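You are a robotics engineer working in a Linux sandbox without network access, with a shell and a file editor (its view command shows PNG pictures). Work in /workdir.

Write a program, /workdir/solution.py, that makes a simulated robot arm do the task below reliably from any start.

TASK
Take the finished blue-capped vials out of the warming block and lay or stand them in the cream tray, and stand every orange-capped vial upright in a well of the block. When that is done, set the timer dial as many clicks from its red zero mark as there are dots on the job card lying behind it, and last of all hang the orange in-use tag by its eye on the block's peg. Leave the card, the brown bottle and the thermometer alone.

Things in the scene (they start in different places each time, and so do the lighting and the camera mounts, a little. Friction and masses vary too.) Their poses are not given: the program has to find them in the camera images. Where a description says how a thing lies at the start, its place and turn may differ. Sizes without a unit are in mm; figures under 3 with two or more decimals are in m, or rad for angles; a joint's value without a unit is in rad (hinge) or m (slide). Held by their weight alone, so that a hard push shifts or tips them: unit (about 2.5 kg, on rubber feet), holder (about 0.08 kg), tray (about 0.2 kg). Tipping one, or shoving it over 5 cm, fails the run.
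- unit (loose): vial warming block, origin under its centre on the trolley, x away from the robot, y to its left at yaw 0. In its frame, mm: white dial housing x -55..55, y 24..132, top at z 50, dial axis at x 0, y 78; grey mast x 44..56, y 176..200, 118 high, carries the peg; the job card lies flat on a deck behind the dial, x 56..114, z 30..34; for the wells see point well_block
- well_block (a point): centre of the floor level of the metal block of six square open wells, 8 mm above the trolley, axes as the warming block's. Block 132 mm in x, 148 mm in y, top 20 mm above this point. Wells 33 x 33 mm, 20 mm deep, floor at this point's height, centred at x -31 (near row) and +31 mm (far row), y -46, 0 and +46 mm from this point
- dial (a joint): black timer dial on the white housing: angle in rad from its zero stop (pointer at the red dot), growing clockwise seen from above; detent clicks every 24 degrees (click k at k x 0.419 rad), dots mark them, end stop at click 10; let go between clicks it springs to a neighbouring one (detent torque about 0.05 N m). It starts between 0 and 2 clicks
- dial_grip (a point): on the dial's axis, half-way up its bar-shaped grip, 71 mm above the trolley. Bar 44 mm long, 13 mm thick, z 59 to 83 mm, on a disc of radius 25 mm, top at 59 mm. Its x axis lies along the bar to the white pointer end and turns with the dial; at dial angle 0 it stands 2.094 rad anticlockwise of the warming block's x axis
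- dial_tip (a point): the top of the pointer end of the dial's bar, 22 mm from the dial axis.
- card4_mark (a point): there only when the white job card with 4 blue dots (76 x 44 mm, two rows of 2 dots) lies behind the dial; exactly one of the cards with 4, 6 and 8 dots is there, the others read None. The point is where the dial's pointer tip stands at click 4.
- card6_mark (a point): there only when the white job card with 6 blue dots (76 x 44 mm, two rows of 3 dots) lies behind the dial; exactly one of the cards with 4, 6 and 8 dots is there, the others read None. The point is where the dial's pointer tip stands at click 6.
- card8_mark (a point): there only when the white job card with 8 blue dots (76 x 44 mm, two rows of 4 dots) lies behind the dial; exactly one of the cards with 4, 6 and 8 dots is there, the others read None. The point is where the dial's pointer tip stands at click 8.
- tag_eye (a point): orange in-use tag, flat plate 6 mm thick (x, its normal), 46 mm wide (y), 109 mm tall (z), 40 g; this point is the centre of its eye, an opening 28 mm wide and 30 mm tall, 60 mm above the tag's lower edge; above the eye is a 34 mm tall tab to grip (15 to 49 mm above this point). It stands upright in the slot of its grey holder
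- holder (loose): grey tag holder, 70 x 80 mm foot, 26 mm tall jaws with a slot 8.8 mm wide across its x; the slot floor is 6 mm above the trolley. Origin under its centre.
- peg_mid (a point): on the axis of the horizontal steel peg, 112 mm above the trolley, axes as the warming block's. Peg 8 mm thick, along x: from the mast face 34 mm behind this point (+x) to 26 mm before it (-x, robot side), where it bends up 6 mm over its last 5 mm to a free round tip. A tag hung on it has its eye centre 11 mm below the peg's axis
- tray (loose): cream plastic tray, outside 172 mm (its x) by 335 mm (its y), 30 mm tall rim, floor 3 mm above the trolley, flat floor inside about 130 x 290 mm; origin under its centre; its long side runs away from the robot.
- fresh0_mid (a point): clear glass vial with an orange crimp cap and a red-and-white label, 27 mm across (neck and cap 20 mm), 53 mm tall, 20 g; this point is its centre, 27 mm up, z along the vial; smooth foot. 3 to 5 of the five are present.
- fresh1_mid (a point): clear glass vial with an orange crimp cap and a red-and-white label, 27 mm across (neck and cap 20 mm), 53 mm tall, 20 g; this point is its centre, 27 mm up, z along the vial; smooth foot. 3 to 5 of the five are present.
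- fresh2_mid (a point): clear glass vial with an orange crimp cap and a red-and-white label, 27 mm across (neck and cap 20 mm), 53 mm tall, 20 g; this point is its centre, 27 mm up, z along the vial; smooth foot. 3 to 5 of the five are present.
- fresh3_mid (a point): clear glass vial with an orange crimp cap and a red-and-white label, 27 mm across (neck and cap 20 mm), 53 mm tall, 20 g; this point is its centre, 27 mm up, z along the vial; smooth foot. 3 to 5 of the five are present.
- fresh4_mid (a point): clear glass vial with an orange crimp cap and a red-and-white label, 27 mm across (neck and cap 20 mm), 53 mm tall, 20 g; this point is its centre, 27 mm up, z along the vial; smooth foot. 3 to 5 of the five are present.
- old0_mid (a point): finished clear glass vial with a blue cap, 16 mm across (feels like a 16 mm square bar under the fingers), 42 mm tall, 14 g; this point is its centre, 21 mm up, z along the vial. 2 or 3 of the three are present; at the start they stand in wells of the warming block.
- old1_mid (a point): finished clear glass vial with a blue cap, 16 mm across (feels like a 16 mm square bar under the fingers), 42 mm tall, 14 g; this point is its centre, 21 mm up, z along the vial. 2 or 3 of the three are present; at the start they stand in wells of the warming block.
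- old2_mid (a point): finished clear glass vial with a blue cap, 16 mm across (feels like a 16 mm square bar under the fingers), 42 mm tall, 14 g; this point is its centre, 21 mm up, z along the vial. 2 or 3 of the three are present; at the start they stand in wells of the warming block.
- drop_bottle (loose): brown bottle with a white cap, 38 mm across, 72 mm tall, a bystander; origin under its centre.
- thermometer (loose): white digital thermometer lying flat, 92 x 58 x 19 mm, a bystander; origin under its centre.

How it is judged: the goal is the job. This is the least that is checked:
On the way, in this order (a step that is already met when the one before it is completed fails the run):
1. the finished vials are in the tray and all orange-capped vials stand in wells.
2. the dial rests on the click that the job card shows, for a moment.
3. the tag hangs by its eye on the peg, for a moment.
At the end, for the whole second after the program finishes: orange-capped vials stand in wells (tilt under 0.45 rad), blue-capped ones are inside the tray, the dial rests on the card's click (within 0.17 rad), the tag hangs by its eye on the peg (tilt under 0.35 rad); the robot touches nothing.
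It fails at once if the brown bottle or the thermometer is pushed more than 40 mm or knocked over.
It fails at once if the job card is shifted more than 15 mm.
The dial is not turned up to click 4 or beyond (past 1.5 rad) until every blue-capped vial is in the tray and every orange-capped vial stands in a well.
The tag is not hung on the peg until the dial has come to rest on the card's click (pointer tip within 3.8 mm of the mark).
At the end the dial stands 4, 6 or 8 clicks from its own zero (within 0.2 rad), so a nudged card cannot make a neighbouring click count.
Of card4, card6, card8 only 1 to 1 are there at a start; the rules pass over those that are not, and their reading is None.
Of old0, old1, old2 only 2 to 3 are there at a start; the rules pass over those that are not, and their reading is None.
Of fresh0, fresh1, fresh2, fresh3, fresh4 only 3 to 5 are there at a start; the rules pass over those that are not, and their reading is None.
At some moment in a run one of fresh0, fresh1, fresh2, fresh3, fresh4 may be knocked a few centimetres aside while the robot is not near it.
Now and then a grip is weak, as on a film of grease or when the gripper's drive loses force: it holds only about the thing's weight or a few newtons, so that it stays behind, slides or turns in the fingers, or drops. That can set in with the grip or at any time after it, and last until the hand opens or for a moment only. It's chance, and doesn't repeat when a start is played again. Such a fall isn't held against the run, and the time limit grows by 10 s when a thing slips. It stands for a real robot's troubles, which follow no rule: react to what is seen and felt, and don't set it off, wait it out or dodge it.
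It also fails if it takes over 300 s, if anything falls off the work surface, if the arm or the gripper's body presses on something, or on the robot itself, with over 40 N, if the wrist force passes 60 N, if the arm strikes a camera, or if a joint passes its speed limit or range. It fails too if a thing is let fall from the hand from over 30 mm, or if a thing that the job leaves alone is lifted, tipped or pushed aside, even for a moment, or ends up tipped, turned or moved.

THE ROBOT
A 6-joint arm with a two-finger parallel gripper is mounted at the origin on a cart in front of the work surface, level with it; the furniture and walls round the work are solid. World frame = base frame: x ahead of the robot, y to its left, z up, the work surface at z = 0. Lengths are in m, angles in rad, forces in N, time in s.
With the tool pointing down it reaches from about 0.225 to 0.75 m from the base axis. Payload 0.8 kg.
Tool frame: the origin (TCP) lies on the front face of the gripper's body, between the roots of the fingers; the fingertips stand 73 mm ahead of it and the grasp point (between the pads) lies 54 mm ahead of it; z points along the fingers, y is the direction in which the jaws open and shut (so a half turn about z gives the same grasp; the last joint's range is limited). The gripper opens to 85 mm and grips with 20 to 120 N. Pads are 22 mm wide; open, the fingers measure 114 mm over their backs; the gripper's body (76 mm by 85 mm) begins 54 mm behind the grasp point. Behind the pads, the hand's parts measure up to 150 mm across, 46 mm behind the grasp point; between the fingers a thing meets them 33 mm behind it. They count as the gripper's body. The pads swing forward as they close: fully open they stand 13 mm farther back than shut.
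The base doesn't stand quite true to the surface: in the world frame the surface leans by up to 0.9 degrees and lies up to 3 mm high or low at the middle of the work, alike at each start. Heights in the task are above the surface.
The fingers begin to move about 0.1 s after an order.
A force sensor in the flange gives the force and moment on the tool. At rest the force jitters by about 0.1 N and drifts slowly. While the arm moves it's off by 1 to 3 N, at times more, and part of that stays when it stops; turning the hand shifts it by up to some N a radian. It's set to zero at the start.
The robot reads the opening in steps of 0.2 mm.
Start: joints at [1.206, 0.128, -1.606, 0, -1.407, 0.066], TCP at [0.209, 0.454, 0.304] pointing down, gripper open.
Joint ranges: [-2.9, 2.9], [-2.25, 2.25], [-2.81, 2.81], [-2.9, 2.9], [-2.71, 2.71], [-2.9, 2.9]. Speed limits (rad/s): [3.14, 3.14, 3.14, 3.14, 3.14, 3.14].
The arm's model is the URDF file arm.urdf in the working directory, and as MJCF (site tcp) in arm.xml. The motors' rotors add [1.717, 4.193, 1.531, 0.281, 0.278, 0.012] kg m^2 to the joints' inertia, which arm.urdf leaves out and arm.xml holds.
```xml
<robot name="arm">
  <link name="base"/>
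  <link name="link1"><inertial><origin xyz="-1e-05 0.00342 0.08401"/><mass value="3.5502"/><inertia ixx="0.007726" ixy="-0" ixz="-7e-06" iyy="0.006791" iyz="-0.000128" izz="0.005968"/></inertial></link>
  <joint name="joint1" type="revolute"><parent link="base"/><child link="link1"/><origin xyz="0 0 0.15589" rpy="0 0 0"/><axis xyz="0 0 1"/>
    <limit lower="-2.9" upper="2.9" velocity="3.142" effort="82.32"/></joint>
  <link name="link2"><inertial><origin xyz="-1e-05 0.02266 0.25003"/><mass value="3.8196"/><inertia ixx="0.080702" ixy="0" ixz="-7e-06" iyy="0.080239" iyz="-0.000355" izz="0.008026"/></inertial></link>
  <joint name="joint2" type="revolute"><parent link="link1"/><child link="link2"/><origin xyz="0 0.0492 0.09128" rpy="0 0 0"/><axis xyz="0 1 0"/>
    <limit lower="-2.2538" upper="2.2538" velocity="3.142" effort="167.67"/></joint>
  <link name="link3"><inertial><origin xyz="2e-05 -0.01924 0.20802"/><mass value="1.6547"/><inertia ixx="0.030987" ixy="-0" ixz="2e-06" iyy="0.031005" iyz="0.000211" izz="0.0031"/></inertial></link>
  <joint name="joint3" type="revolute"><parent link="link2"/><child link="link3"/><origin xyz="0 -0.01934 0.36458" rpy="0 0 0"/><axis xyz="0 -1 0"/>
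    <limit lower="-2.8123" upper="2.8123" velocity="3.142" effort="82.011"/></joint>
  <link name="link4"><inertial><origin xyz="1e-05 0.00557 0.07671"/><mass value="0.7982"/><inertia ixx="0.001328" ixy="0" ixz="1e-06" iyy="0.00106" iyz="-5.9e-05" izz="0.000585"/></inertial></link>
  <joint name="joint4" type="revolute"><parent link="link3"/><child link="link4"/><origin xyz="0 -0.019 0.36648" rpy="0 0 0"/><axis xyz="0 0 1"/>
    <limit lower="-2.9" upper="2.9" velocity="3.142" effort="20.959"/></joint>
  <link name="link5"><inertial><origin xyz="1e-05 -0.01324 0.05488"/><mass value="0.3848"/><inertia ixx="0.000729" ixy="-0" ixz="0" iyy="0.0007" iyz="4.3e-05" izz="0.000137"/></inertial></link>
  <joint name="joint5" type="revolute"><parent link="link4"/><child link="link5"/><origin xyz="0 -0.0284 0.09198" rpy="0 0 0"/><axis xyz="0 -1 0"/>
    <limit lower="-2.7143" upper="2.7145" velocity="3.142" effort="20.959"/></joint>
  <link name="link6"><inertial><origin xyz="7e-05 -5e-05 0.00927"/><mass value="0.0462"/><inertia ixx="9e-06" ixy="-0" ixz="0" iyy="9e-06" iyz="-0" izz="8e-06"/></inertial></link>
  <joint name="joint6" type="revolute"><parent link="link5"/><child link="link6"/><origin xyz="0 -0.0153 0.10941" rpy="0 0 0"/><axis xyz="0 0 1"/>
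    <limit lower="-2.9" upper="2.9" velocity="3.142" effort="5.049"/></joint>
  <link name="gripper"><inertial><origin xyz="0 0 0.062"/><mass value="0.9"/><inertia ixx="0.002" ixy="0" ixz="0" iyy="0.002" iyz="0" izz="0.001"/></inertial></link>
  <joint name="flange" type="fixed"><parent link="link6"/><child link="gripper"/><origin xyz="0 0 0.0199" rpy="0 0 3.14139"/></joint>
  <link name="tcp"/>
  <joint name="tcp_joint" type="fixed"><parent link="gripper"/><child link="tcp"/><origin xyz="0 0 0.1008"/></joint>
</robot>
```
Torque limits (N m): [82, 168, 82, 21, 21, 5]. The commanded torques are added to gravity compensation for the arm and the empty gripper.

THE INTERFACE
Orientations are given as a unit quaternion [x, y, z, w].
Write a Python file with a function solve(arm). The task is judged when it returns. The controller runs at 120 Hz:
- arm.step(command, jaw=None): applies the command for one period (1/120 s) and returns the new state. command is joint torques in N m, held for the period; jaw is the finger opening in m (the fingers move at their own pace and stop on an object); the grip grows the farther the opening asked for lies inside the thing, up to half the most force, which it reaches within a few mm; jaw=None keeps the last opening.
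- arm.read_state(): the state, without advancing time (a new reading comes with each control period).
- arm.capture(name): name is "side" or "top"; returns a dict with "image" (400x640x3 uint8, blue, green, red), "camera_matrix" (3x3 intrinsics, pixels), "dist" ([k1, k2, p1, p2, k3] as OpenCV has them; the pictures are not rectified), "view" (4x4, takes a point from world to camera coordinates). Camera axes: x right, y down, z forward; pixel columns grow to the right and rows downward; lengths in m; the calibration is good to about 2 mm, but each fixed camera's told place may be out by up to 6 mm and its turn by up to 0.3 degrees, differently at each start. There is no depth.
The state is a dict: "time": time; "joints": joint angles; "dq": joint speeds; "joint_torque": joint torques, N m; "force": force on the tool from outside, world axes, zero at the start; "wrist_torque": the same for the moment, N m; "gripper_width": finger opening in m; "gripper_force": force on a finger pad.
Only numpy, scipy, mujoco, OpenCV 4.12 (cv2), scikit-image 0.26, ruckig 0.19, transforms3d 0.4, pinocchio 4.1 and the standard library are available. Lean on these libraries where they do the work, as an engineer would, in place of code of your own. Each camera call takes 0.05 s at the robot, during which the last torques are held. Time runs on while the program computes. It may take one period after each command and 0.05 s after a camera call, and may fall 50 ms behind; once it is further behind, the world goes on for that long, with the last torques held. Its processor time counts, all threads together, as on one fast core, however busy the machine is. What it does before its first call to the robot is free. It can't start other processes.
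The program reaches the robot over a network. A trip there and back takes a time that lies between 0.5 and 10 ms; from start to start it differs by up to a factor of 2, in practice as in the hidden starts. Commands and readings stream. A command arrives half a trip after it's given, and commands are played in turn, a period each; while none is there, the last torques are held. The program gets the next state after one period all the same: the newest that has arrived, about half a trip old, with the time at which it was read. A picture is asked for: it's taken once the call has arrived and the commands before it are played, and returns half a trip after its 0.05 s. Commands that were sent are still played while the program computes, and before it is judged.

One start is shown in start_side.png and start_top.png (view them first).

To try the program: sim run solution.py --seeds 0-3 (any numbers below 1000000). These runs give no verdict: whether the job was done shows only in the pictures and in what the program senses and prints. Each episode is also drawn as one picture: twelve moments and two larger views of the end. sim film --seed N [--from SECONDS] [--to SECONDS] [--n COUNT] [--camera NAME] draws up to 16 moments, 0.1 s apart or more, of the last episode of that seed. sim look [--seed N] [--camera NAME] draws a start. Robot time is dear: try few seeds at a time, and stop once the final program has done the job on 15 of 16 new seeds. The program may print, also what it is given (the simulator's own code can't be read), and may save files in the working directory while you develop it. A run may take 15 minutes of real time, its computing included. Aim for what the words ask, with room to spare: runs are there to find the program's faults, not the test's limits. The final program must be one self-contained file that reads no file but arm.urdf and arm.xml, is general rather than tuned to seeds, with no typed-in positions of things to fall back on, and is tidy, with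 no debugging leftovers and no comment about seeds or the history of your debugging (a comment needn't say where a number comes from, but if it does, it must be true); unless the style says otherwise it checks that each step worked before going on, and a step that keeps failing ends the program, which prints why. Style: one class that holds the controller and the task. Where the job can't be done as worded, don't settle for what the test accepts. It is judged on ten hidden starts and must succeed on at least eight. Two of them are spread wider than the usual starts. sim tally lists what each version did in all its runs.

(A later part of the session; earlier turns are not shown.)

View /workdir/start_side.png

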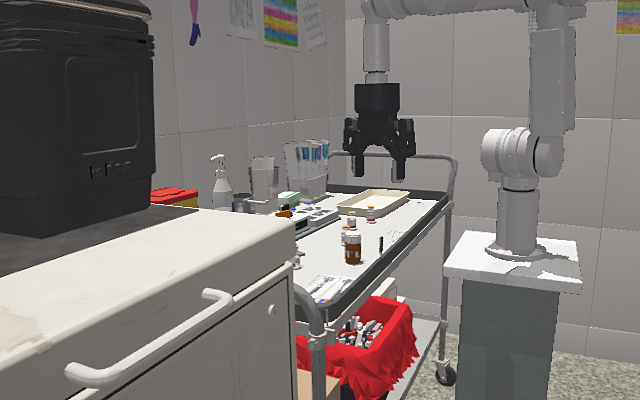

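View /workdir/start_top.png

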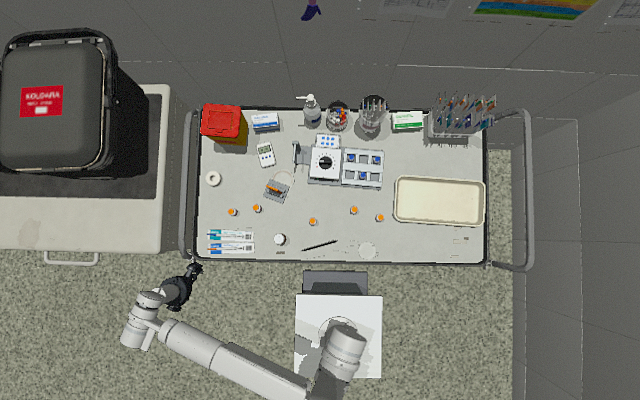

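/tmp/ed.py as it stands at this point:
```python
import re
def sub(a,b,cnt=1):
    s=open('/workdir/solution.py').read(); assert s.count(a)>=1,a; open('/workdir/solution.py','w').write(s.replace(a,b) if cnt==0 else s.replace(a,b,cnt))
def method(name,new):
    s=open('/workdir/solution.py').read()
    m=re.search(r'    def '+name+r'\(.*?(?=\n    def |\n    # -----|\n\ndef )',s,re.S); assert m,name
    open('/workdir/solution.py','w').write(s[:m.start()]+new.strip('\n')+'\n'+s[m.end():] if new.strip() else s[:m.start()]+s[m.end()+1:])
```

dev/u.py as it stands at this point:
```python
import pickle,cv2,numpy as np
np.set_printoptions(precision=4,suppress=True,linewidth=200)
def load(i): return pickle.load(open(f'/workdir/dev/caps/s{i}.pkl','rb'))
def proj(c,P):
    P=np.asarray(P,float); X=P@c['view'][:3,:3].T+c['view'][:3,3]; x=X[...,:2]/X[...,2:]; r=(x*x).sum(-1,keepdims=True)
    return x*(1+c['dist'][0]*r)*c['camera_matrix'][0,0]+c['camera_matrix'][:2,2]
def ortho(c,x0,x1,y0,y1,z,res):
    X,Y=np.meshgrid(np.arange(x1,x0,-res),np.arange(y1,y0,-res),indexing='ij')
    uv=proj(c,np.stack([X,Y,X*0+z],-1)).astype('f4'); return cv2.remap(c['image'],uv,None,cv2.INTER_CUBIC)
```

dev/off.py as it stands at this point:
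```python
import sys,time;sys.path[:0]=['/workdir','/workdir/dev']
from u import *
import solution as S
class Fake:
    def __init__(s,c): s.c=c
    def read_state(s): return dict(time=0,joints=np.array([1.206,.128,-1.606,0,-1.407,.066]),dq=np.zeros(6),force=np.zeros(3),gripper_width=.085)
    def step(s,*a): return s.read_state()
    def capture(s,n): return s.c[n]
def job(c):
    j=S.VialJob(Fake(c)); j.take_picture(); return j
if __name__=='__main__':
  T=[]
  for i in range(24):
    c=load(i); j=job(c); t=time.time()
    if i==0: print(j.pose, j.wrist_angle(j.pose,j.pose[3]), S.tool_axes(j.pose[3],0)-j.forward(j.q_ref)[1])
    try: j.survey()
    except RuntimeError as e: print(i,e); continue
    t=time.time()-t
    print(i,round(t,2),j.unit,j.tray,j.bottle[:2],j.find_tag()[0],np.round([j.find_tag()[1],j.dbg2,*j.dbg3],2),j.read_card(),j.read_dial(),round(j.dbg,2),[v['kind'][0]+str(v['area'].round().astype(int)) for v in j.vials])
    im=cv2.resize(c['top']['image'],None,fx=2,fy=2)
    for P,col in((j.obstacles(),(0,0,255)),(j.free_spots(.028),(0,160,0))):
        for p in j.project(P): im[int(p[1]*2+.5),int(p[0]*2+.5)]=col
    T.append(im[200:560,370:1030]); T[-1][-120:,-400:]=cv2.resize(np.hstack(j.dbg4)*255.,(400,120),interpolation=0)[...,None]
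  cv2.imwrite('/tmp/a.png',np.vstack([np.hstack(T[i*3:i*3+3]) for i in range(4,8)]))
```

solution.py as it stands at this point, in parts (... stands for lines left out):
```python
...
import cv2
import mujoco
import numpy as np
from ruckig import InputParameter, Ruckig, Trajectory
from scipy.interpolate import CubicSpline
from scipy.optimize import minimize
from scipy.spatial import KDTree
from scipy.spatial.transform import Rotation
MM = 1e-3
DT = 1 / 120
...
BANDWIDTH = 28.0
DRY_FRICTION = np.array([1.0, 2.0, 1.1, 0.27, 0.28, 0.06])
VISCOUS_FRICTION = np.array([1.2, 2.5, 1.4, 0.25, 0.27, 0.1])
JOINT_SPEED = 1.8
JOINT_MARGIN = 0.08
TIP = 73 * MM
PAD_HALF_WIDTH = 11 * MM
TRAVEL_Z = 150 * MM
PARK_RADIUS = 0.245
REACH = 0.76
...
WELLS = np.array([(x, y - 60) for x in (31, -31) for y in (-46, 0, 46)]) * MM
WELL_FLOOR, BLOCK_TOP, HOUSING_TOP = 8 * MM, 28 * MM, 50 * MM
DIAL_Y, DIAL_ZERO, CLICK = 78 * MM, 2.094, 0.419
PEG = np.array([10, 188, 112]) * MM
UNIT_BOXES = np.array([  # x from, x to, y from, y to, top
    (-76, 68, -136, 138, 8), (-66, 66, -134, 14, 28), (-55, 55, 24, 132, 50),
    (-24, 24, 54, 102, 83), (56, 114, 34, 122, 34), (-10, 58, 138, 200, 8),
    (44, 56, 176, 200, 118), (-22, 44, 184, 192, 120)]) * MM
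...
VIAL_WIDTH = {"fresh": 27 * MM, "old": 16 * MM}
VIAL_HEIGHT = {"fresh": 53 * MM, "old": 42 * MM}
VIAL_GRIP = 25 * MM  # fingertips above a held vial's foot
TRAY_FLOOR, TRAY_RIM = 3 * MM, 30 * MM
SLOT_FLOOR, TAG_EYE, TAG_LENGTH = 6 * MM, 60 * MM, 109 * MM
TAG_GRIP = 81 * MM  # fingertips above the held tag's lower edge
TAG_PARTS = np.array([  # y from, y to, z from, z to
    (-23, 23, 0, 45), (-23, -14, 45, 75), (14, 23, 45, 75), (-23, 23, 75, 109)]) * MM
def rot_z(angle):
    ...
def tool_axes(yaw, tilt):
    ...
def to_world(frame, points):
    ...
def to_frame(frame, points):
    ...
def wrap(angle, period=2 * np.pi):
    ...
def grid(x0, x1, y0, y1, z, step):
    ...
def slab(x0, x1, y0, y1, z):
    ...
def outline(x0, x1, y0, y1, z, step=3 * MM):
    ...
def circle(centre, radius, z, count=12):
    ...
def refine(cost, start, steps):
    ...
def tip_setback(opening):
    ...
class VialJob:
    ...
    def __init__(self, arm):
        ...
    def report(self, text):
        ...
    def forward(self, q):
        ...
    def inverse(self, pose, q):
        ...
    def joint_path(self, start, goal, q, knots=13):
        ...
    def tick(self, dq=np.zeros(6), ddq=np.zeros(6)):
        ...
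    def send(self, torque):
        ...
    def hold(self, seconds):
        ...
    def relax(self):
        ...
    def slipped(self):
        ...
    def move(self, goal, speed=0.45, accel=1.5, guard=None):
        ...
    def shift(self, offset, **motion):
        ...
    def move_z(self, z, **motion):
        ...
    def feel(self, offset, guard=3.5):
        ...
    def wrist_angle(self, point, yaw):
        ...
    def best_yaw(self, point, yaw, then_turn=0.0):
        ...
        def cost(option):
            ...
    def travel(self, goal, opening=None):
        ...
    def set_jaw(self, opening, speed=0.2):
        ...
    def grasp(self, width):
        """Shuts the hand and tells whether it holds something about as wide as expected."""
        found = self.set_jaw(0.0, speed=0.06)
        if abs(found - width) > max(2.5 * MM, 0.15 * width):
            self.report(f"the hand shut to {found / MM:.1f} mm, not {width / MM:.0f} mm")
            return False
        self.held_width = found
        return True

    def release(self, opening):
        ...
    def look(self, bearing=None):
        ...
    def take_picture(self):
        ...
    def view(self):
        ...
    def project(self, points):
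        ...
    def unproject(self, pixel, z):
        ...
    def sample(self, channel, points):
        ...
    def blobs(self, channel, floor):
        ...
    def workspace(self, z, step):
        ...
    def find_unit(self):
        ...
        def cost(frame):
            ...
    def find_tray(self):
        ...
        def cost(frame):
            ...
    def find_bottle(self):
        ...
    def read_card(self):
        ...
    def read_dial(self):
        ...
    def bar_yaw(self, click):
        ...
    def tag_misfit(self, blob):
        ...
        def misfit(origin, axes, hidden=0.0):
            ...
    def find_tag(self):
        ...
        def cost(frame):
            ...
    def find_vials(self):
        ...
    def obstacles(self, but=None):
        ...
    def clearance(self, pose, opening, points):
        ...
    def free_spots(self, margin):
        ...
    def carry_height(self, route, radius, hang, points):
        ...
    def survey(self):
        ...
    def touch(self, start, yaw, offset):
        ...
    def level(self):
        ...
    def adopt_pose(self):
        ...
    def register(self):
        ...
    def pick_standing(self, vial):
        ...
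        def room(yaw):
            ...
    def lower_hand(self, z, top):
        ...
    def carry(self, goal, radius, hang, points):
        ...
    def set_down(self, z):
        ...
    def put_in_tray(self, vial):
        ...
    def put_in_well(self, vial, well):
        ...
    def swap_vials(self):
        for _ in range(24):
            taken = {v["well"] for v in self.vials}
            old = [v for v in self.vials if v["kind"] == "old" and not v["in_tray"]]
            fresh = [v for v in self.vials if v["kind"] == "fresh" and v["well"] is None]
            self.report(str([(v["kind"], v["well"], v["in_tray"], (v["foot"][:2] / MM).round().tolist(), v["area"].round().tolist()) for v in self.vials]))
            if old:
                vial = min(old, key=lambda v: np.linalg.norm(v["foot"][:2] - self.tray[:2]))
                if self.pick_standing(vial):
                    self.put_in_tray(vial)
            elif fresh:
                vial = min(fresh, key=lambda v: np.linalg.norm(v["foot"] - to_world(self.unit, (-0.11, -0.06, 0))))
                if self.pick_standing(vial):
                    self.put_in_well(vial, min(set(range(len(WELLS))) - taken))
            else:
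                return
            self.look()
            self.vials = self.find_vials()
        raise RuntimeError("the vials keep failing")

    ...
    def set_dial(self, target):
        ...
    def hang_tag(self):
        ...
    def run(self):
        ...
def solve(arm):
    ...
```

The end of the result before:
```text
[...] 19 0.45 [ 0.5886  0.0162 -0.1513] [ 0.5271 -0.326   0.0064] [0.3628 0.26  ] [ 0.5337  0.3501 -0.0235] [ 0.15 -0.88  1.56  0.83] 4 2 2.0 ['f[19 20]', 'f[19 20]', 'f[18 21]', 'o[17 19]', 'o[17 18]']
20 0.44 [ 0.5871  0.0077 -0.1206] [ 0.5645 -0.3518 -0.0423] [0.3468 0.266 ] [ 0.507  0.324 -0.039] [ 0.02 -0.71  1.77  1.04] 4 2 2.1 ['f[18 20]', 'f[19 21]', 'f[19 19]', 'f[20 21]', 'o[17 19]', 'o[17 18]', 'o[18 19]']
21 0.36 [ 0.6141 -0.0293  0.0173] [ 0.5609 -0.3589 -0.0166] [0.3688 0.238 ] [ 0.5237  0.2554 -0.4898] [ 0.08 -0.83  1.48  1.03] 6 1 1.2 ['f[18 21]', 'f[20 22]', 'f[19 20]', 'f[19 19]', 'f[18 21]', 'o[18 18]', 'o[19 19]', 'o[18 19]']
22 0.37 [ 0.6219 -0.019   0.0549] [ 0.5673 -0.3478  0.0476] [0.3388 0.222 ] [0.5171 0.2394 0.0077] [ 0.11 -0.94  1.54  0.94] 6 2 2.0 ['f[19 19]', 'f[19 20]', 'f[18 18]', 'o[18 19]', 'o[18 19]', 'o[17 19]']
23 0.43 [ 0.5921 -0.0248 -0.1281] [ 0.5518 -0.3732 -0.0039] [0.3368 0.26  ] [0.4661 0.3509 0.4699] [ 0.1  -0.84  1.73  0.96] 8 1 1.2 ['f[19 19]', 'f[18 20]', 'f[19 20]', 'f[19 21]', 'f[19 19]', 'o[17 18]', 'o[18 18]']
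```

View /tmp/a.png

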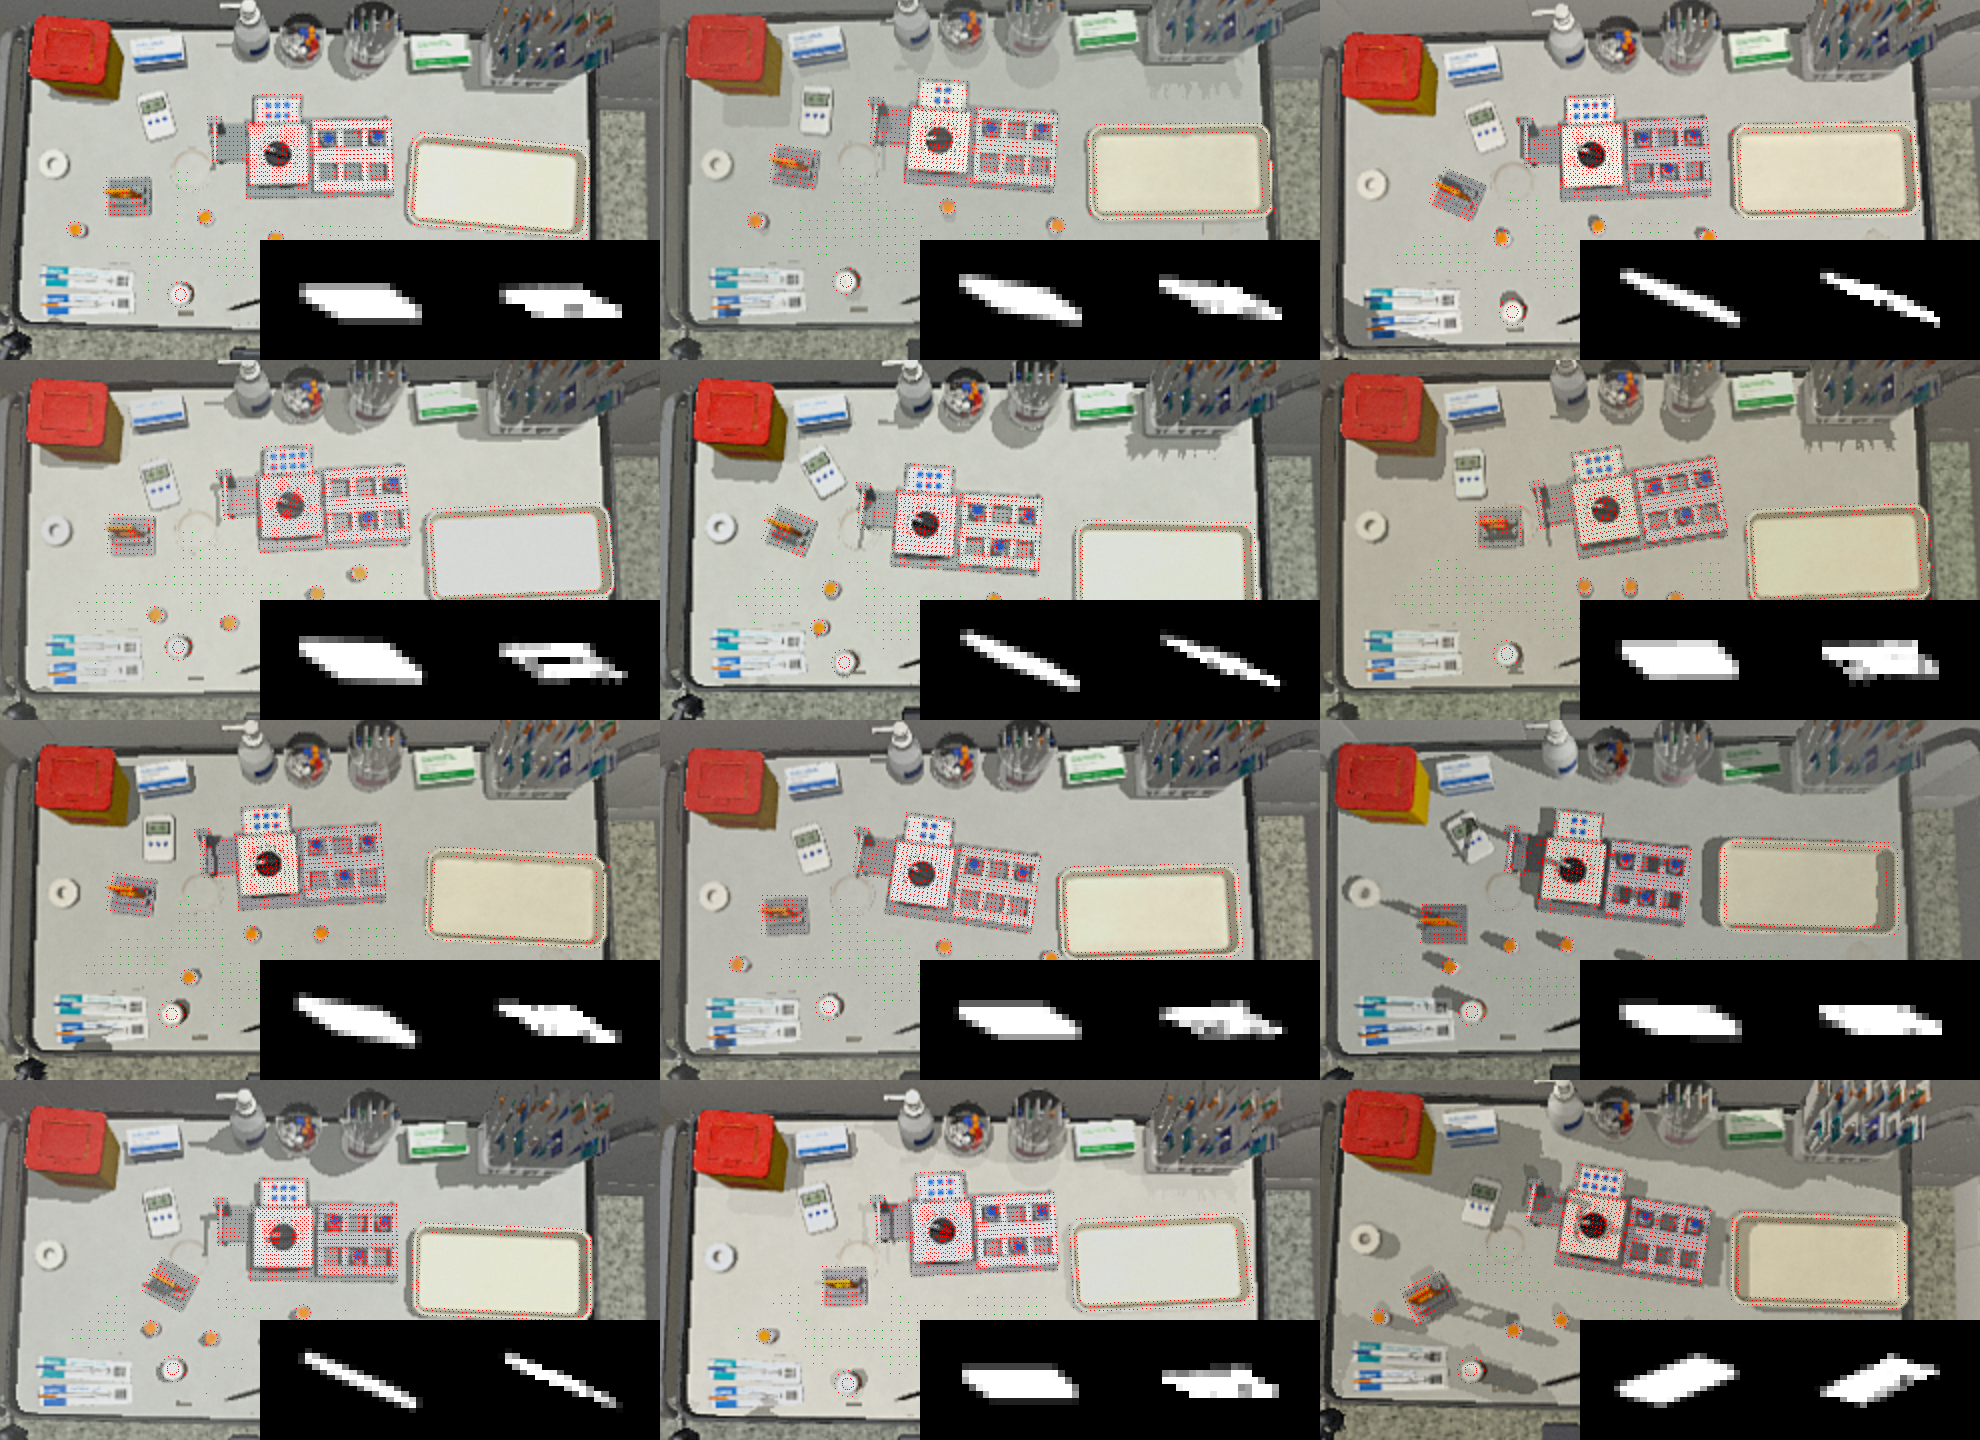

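```bash
cd /workdir; mkdir -p dev/log; cat > dev/tail.py <<'E'

import pickle, traceback
class Logged(VialJob):
    def __init__(s, arm):
        s.log=[]; s.shots=[]; s.msgs=[]; super().__init__(arm)
    def send(s, torque):
        super().send(torque); st=s.state
        s.log.append(np.concatenate([[st['time']],s.q_ref,st['joints'],st['force'],s.force-s.force_bias,[st['gripper_width'],st['gripper_force']],st['wrist_torque']]))
    def take_picture(s):
        super().take_picture(); s.shots.append((s.state['time'],s.shot,s.camera_fix.copy(),getattr(s,'unit',None),getattr(s,'tray',None)))
def solve(arm):
    job=globals().get('Test',Logged)(arm)
    try: job.run()
    except Exception: traceback.print_exc()
    job.relax()
    h=int(job.shots[0][1]['image'].astype('int64').sum())
    print('log',h); pickle.dump((np.array(job.log),job.shots),open(f'dev/log/{h}.pkl','wb'))
E
cat > dev/go.sh <<'E'
cd /workdir; cat solution.py dev/tail.py $2 > dev/run.py; sim run dev/run.py --seeds $1
E
time bash dev/go.sh 0
```

```text
seed 0: ran (114.92 s, 0.67 s of it while the program computed)
  peaks (forces smoothed over 0.04 s; joint_speed as a share of its limit): {'wrist_N': 11.87, 'joint_speed': 0.58}
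  printed:
      14.0 s  plane 0.0110 0.0007 -0.0058 [[0.4207, 0.44, -0.0009], [0.3089, -0.472, -0.0028], [0.5628, 0.1215, 0.0004]]
      21.4 s  the camera was off by [-3.3 -0.3] mm
      21.5 s  [('fresh', None, False, [449.0, -122.0], [19.0, 20.0]), ('fresh', None, False, [443.0, 17.0], [18.0, 20.0]), ('fresh', None, False, [394.0, 207.0], [19.0, 19.0]), ('old', 2, False, [644.0, -9.0], [17.0, 18.0]), ('old', 0, False, [646.0, -106.0], [17.0, 18.0]), ('old', 4, False, [581.0, -59.0], [17.0, 19.0])]
      28.5 s  tray z 0.0282
      30.8 s  [('fresh', None, False, [449.0, -122.0], [19.0, 21.0]), ('fresh', None, False, [443.0, 17.0], [18.0, 20.0]), ('fresh', None, False, [394.0, 207.0], [19.0, 19.0]), ('old', 2, False, [644.0, -9.0], [17.0, 18.0]), ('old', 4, False, [581.0, -59.0], [17.0, 19.0]), ('old', None, True, [538.0, -259.0], [16.0, 16.0])]
      38.1 s  tray z 0.0281
      40.3 s  [('fresh', None, False, [448.0, -122.0], [19.0, 20.0]), ('fresh', None, False, [443.0, 17.0], [18.0, 20.0]), ('fresh', None, False, [394.0, 207.0], [19.0, 19.0]), ('old', 2, False, [644.0, -9.0], [17.0, 18.0]), ('old', None, True, [538.0, -259.0], [16.0, 17.0]), ('old', None, True, [486.0, -307.0], [15.0, 16.0])]
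      48.8 s  tray z 0.0281
      51.2 s  [('fresh', None, False, [449.0, -122.0], [19.0, 20.0]), ('fresh', None, False, [443.0, 17.0], [18.0, 20.0]), ('fresh', None, False, [394.0, 207.0], [18.0, 19.0]), ('old', None, True, [538.0, -259.0], [16.0, 16.0]), ('old', None, True, [535.0, -358.0], [15.0, 16.0]), ('old', None, True, [486.0, -307.0], [15.0, 16.0])]
      61.6 s  well z 0.0334
      64.0 s  [('fresh', 0, False, [644.0, -103.0], [18.0, 21.0]), ('fresh', None, False, [443.0, 17.0], [18.0, 20.0]), ('fresh', None, False, [323.0, 217.0], [19.0, 20.0]), ('old', None, True, [538.0, -259.0], [16.0, 17.0]), ('old', None, True, [535.0, -358.0], [15.0, 15.0]), ('old', None, True, [486.0, -307.0], [15.0, 16.0])]
      74.7 s  well z 0.0334
      77.0 s  [('fresh', 1, False, [643.0, -57.0], [18.0, 21.0]), ('fresh', 0, False, [644.0, -103.0], [18.0, 21.0]), ('fresh', None, False, [323.0, 217.0], [18.0, 20.0]), ('old', None, True, [538.0, -259.0], [16.0, 16.0]), ('old', None, True, [535.0, -358.0], [15.0, 16.0]), ('old', None, True, [486.0, -307.0], [15.0, 16.0])]
      90.5 s  well z 0.0331
      92.8 s  [('fresh', 2, False, [642.0, -11.0], [18.0, 21.0]), ('fresh', 1, False, [643.0, -57.0], [19.0, 21.0]), ('fresh', 0, False, [644.0, -103.0], [18.0, 21.0]), ('old', None, True, [538.0, -259.0], [15.0, 17.0]), ('old', None, True, [535.0, -358.0], [15.0, 15.0]), ('old', None, True, [486.0, -307.0], [15.0, 16.0])]
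      92.8 s  the dial stands at click 0 of 8 0.20
     102.0 s  the dial stands at click 8 of 8 7.90
     110.6 s  tag True 0.1220
    log 103337945
seed 0 drawn, picture: /workdir/pics/film_27_0.png
1 run

real	3m3.555s
user	0m0.040s
sys	0m0.018s
```

View /workdir/pics/film_27_0.png

```bash
cd /workdir; cat > dev/plot.py <<'E'
import sys;sys.path[:0]=['/workdir/dev']
from off import *
L,shots=pickle.load(open(f'/workdir/dev/log/{sys.argv[1]}.pkl','rb'))
t0,t1=float(sys.argv[2]),float(sys.argv[3]); L=L[(L[:,0]>t0)&(L[:,0]<t1)]
j=job(load(0)); P=np.array([j.forward(q)[0] for q in L[:,7:13]]); R=np.array([j.forward(q)[0] for q in L[:,1:7]])
rows=[('err mm',(R-P)*1e3),('z',P[:,2:]*1e3),('F',L[:,13:16]),('Fhp',L[:,16:19]),('w,gf',L[:,19:21]*[1e3,1]),('q6 err',(L[:,6:7]-L[:,12:13]))]
im=np.full((len(rows)*200,1900,3),255,'u1')
for k,(n,Y) in enumerate(rows):
    lo,hi=Y.min(),Y.max()
    for t in np.linspace(t0,t1,21): x=int((t-t0)/(t1-t0)*1900);cv2.line(im,(x,k*200),(x,k*200+200),(225,)*3);cv2.putText(im,f'{t:.1f}',(x,k*200+198),0,.4,(0,0,0))
    for y,c in zip(Y.T,((0,0,255),(0,160,0),(255,0,0))): cv2.polylines(im,[np.c_[(L[:,0]-t0)/(t1-t0)*1900,k*200+185-(y-lo)/(hi-lo)*170].astype('i4')],False,c)
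    cv2.putText(im,f'{n} {lo:.3f}..{hi:.3f}',(5,k*200+14),0,.5,(0,0,0))
cv2.imwrite('/tmp/a.png',im)
E
python dev/plot.py 103337945 40 115; python - <<'E'
import sys;sys.path[:0]=['/workdir/dev']
from off import *
L,shots=pickle.load(open(f'/workdir/dev/log/103337945.pkl','rb'))
cv2.imwrite('/tmp/b.png',cv2.resize(shots[-1][1]['image'][120:300,200:520],None,fx=5,fy=5,interpolation=2))
E
```

View /tmp/a.png

View /tmp/b.png

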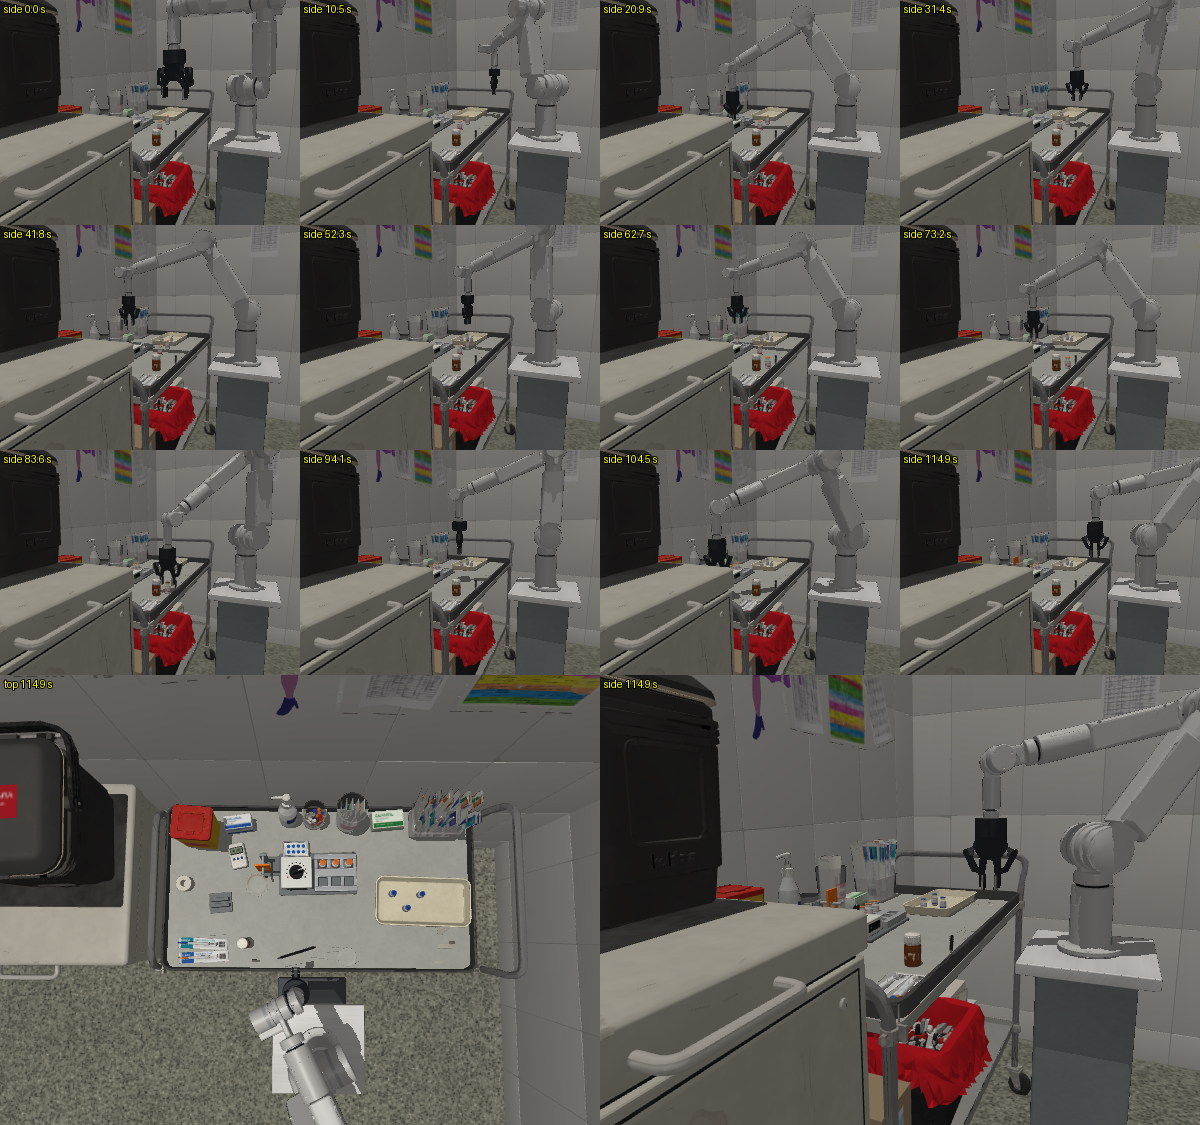

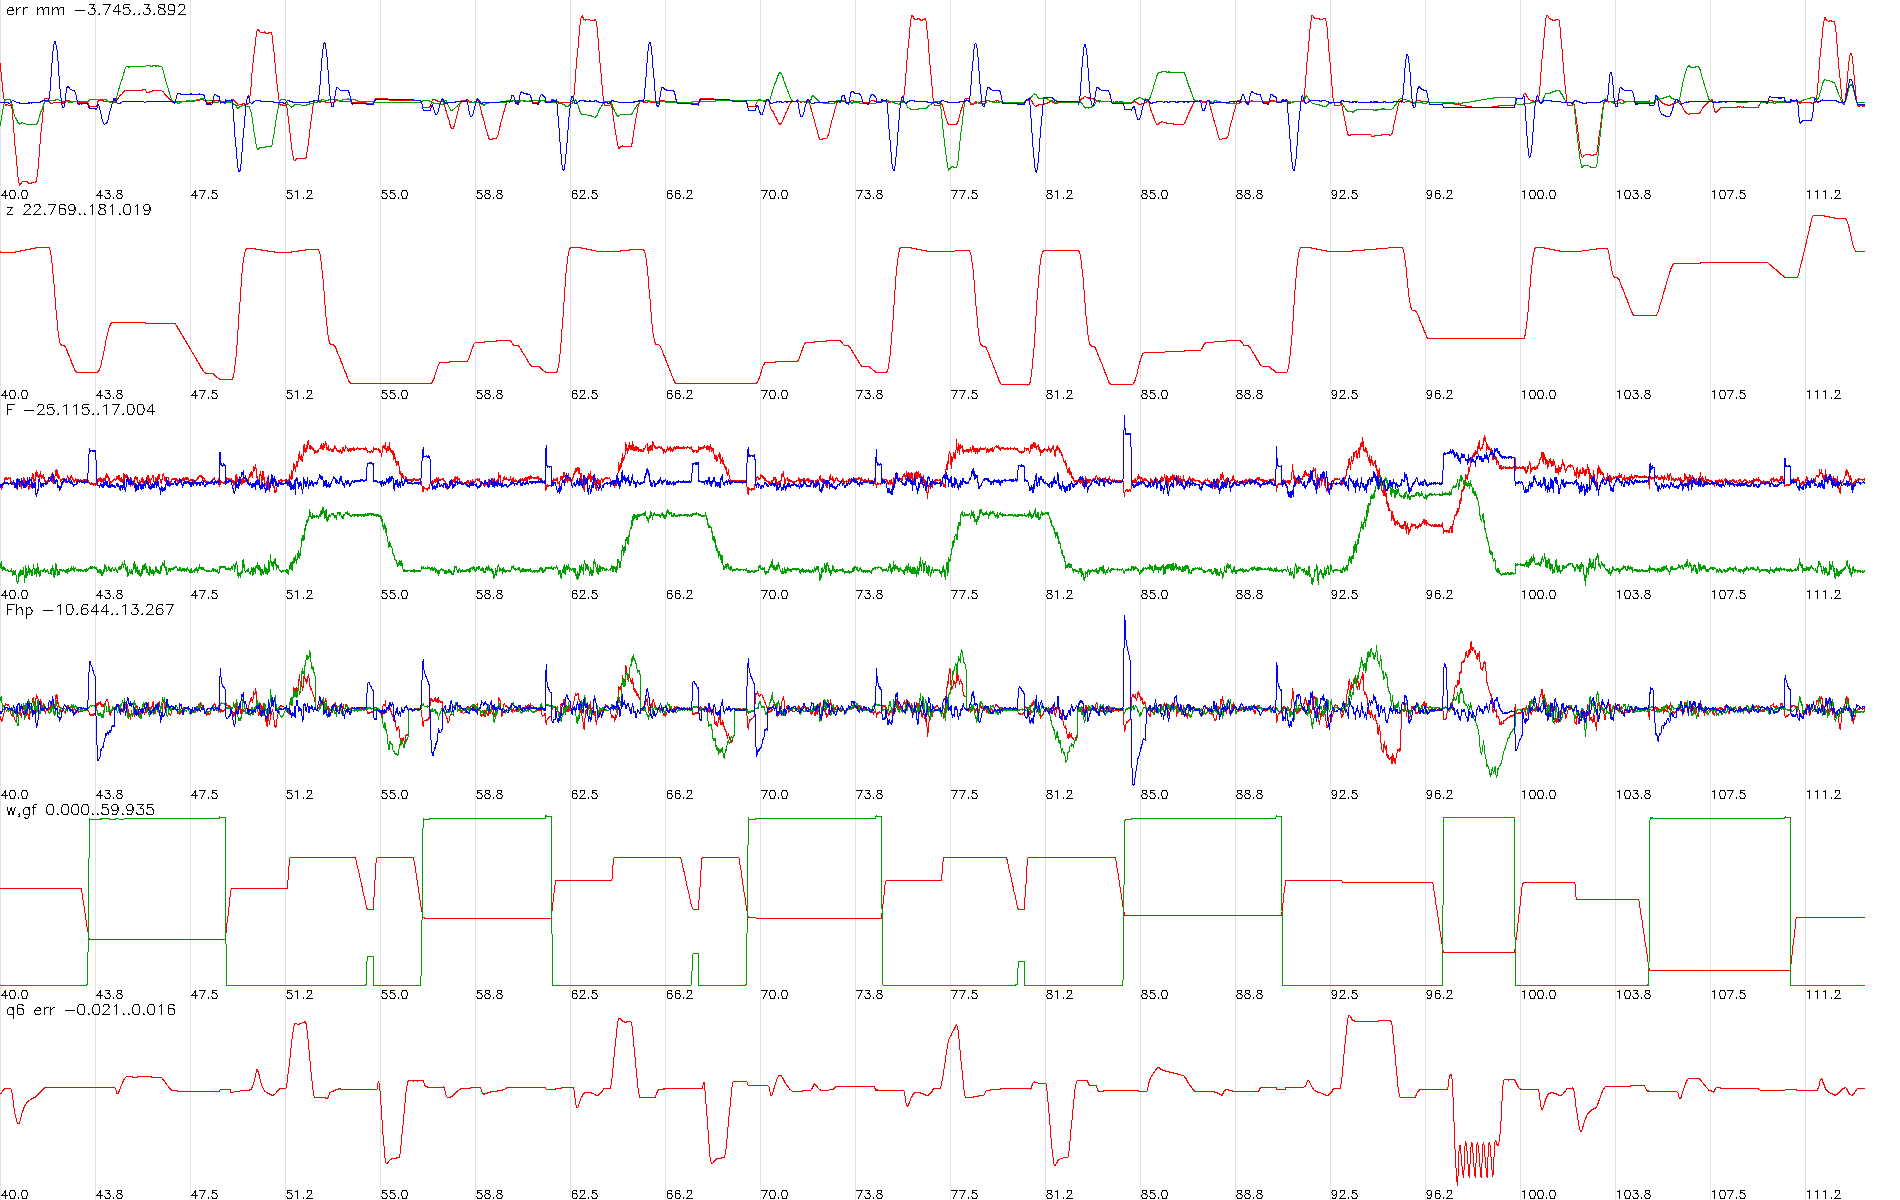

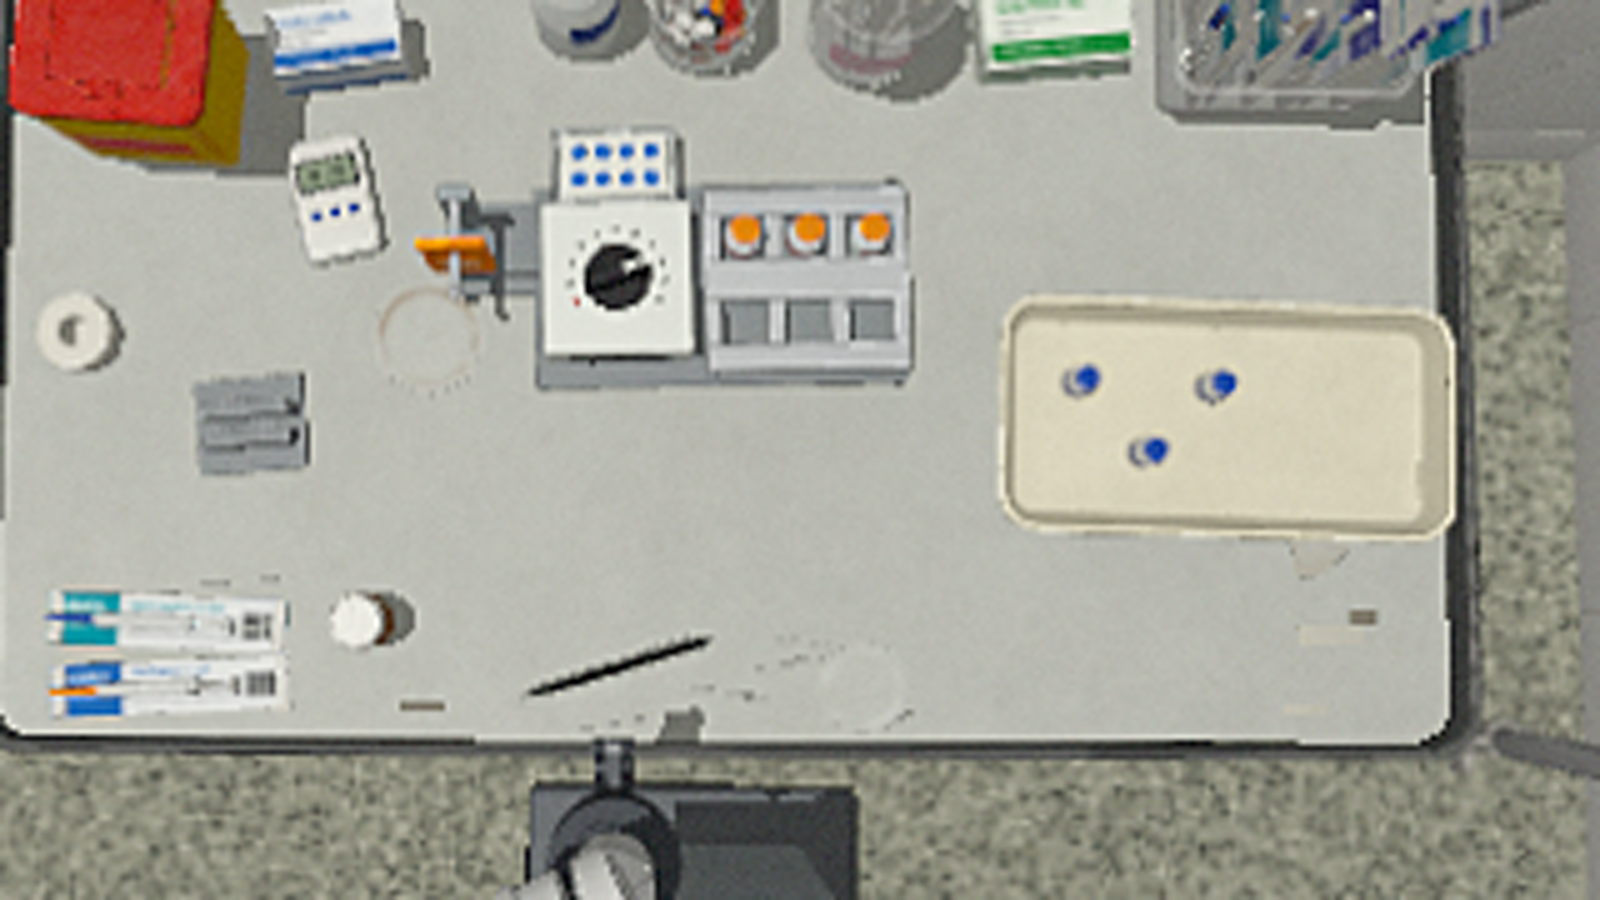

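```bash
cd /workdir; cat > /tmp/p.py <<'E'
from ed import *
sub('''            self.report(str([(v["kind"], v["well"], v["in_tray"], (v["foot"][:2] / MM).round().tolist(), v["area"].round().tolist()) for v in self.vials]))''','''            self.report(" ".join(f"{v['kind'][0]}{v['well'] if v['well'] is not None else 'T' if v['in_tray'] else (v['foot'][:2] / MM).round()}" for v in self.vials))''')
sub('''        self.held_width = found
''','''        self.held_width = found
        self.report(f"held {found / MM:.1f}")
''')
sub("max(2.5 * MM, 0.15 * width)","4.5 * MM")
E
PYTHONPATH=/tmp python /tmp/p.py; time bash dev/go.sh 1-4
```

```text
seed 1: ran (102.12 s, 0.83 s of it while the program computed)
  peaks (forces smoothed over 0.04 s; joint_speed as a share of its limit): {'wrist_N': 7.89, 'joint_speed': 0.58}
  printed:
      14.2 s  plane 0.0108 0.0007 -0.0058 [[0.4047, 0.424, -0.0011], [0.3089, -0.472, -0.0027], [0.5623, 0.1171, 0.0004]]
      21.5 s  the camera was off by [ 5.1 -7.2] mm
      21.6 s  f[504. -26.] f[467. 102.] f[ 425. -189.] o0 o2
      25.0 s  held 14.7
      28.6 s  tray z 0.0280
      31.0 s  f[504. -26.] f[467. 102.] f[ 425. -189.] o2 oT
      34.3 s  held 15.6
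      39.1 s  tray z 0.0281
      41.4 s  f[504. -26.] f[467. 102.] f[ 425. -189.] oT oT
      47.0 s  held 24.1
      52.0 s  well z 0.0335
      54.5 s  f0 f[ 425. -189.] f[427. 162.] oT oT
      60.5 s  held 23.6
      65.8 s  well z 0.0334
      68.2 s  f0 f1 f[427. 162.] oT oT
      73.8 s  held 23.9
      79.4 s  well z 0.0335
      81.7 s  f0 f2 f1 oT oT
      81.7 s  the dial stands at click 2 of 6 2.20
      85.6 s  held 11.6
      89.5 s  the dial stands at click 6 of 6 6.00
      92.8 s  held 5.0
      97.8 s  tag True 0.1222
    log 96467597
seed 2: ran (112.38 s, 0.82 s of it while the program computed)
  peaks (forces smoothed over 0.04 s; joint_speed as a share of its limit): {'wrist_N': 10.83, 'joint_speed': 0.58}
  printed:
      14.2 s  plane 0.0109 0.0007 -0.0058 [[0.4207, 0.44, -0.0009], [0.3249, -0.488, -0.0026], [0.5762, 0.1283, 0.0005]]
      21.3 s  the camera was off by [-5.7 -1.6] mm
      21.4 s  f[473. -16.] f[411. 228.] f[ 377. -235.] o0 o2 o4
      24.8 s  held 15.8
      28.2 s  tray z 0.0281
      30.5 s  f[473. -16.] f[411. 228.] f[ 377. -235.] o2 oT o4
      33.6 s  held 15.5
      37.5 s  tray z 0.0280
      39.8 s  f[473. -16.] f[411. 228.] f[ 377. -235.] o2 oT oT
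      43.0 s  held 15.8
      47.8 s  tray z 0.0280
      50.3 s  f[473. -16.] f[411. 228.] f[ 377. -235.] oT oT oT
      55.9 s  held 24.5
      60.9 s  well z 0.0333
      63.2 s  f0 f[411. 228.] f[ 377. -235.] oT oT oT
      69.3 s  held 23.6
      75.0 s  well z 0.0332
      77.3 s  f1 f0 f[411. 228.] oT oT oT
      83.2 s  held 24.3
      89.0 s  well z 0.0333
      91.3 s  f2 f1 f0 oT oT oT
      91.3 s  the dial stands at click 1 of 8 0.90
      95.4 s  held 11.6
     100.1 s  the dial stands at click 8 of 8 8.00
     103.2 s  held 5.0
     108.0 s  tag True 0.1222
    log 102499728
seed 3: ran (116.12 s, 0.62 s of it while the program computed)
  peaks (forces smoothed over 0.04 s; joint_speed as a share of its limit): {'wrist_N': 12.86, 'joint_speed': 0.58}
  printed:
      14.1 s  plane 0.0114 0.0006 -0.0060 [[0.4207, 0.44, -0.0009], [0.3249, -0.504, -0.0026], [0.5233, 0.0824, 0.0]]
      21.9 s  the camera was off by [-0.1  5.9] mm
      22.0 s  f[482. 160.] f[ 440. -115.] f[418. 204.] f[ 385. -246.] o2 o4
      25.2 s  held 16.2
      28.8 s  tray z 0.0280
      31.1 s  f[481. 160.] f[ 441. -115.] f[418. 204.] f[ 385. -246.] o2 oT
      34.3 s  held 15.8
      39.0 s  tray z 0.0282
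      41.3 s  f[482. 160.] f[ 440. -115.] f[395. 273.] f[ 385. -246.] oT oT
      46.9 s  held 24.7
      51.6 s  well z 0.0332
      53.9 s  f0 f[482. 160.] f[395. 273.] f[ 385. -246.] oT oT
      61.6 s  held 24.7
      66.7 s  well z 0.0333
      68.9 s  f1 f0 f[482. 160.] f[395. 273.] oT oT
      74.8 s  held 23.4
      80.5 s  well z 0.0333
      82.8 s  f1 f0 f2 f[395. 273.] oT oT
      86.2 s  held 23.9
      93.1 s  well z 0.0334
      95.2 s  f1 f0 f2 f3 oT oT
      95.2 s  the dial stands at click 2 of 8 2.00
      98.3 s  held 11.6
     102.6 s  the dial stands at click 8 of 8 7.90
     106.3 s  held 5.0
     111.9 s  tag True 0.1221
    log 99934382
seed 4: ran (14.6 s, 0.22 s of it while the program computed)
  peaks (forces smoothed over 0.04 s; joint_speed as a share of its limit): {'wrist_N': 7.0, 'joint_speed': 0.54}
  printed:
    Traceback (most recent call last):
      File "/workdir/dev/run.py", line 823, in solve
        try: job.run()
             ~~~~~~~^^
      File "/workdir/dev/run.py", line 797, in run
        self.level()
        ~~~~~~~~~~^^
      File "/workdir/dev/run.py", line 608, in level
        raise RuntimeError("the touched points do not lie on a nearly level plane")
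    RuntimeError: the touched points do not lie on a nearly level plane
    log 95195717
seed 1 drawn, picture: /workdir/pics/film_31_1.png
seed 2 drawn, picture: /workdir/pics/film_31_2.png
seed 3 drawn, picture: /workdir/pics/film_31_3.png
seed 4 drawn, picture: /workdir/pics/film_31_4.png
4 run

real	3m20.190s
user	0m0.046s
sys	0m0.010s
```

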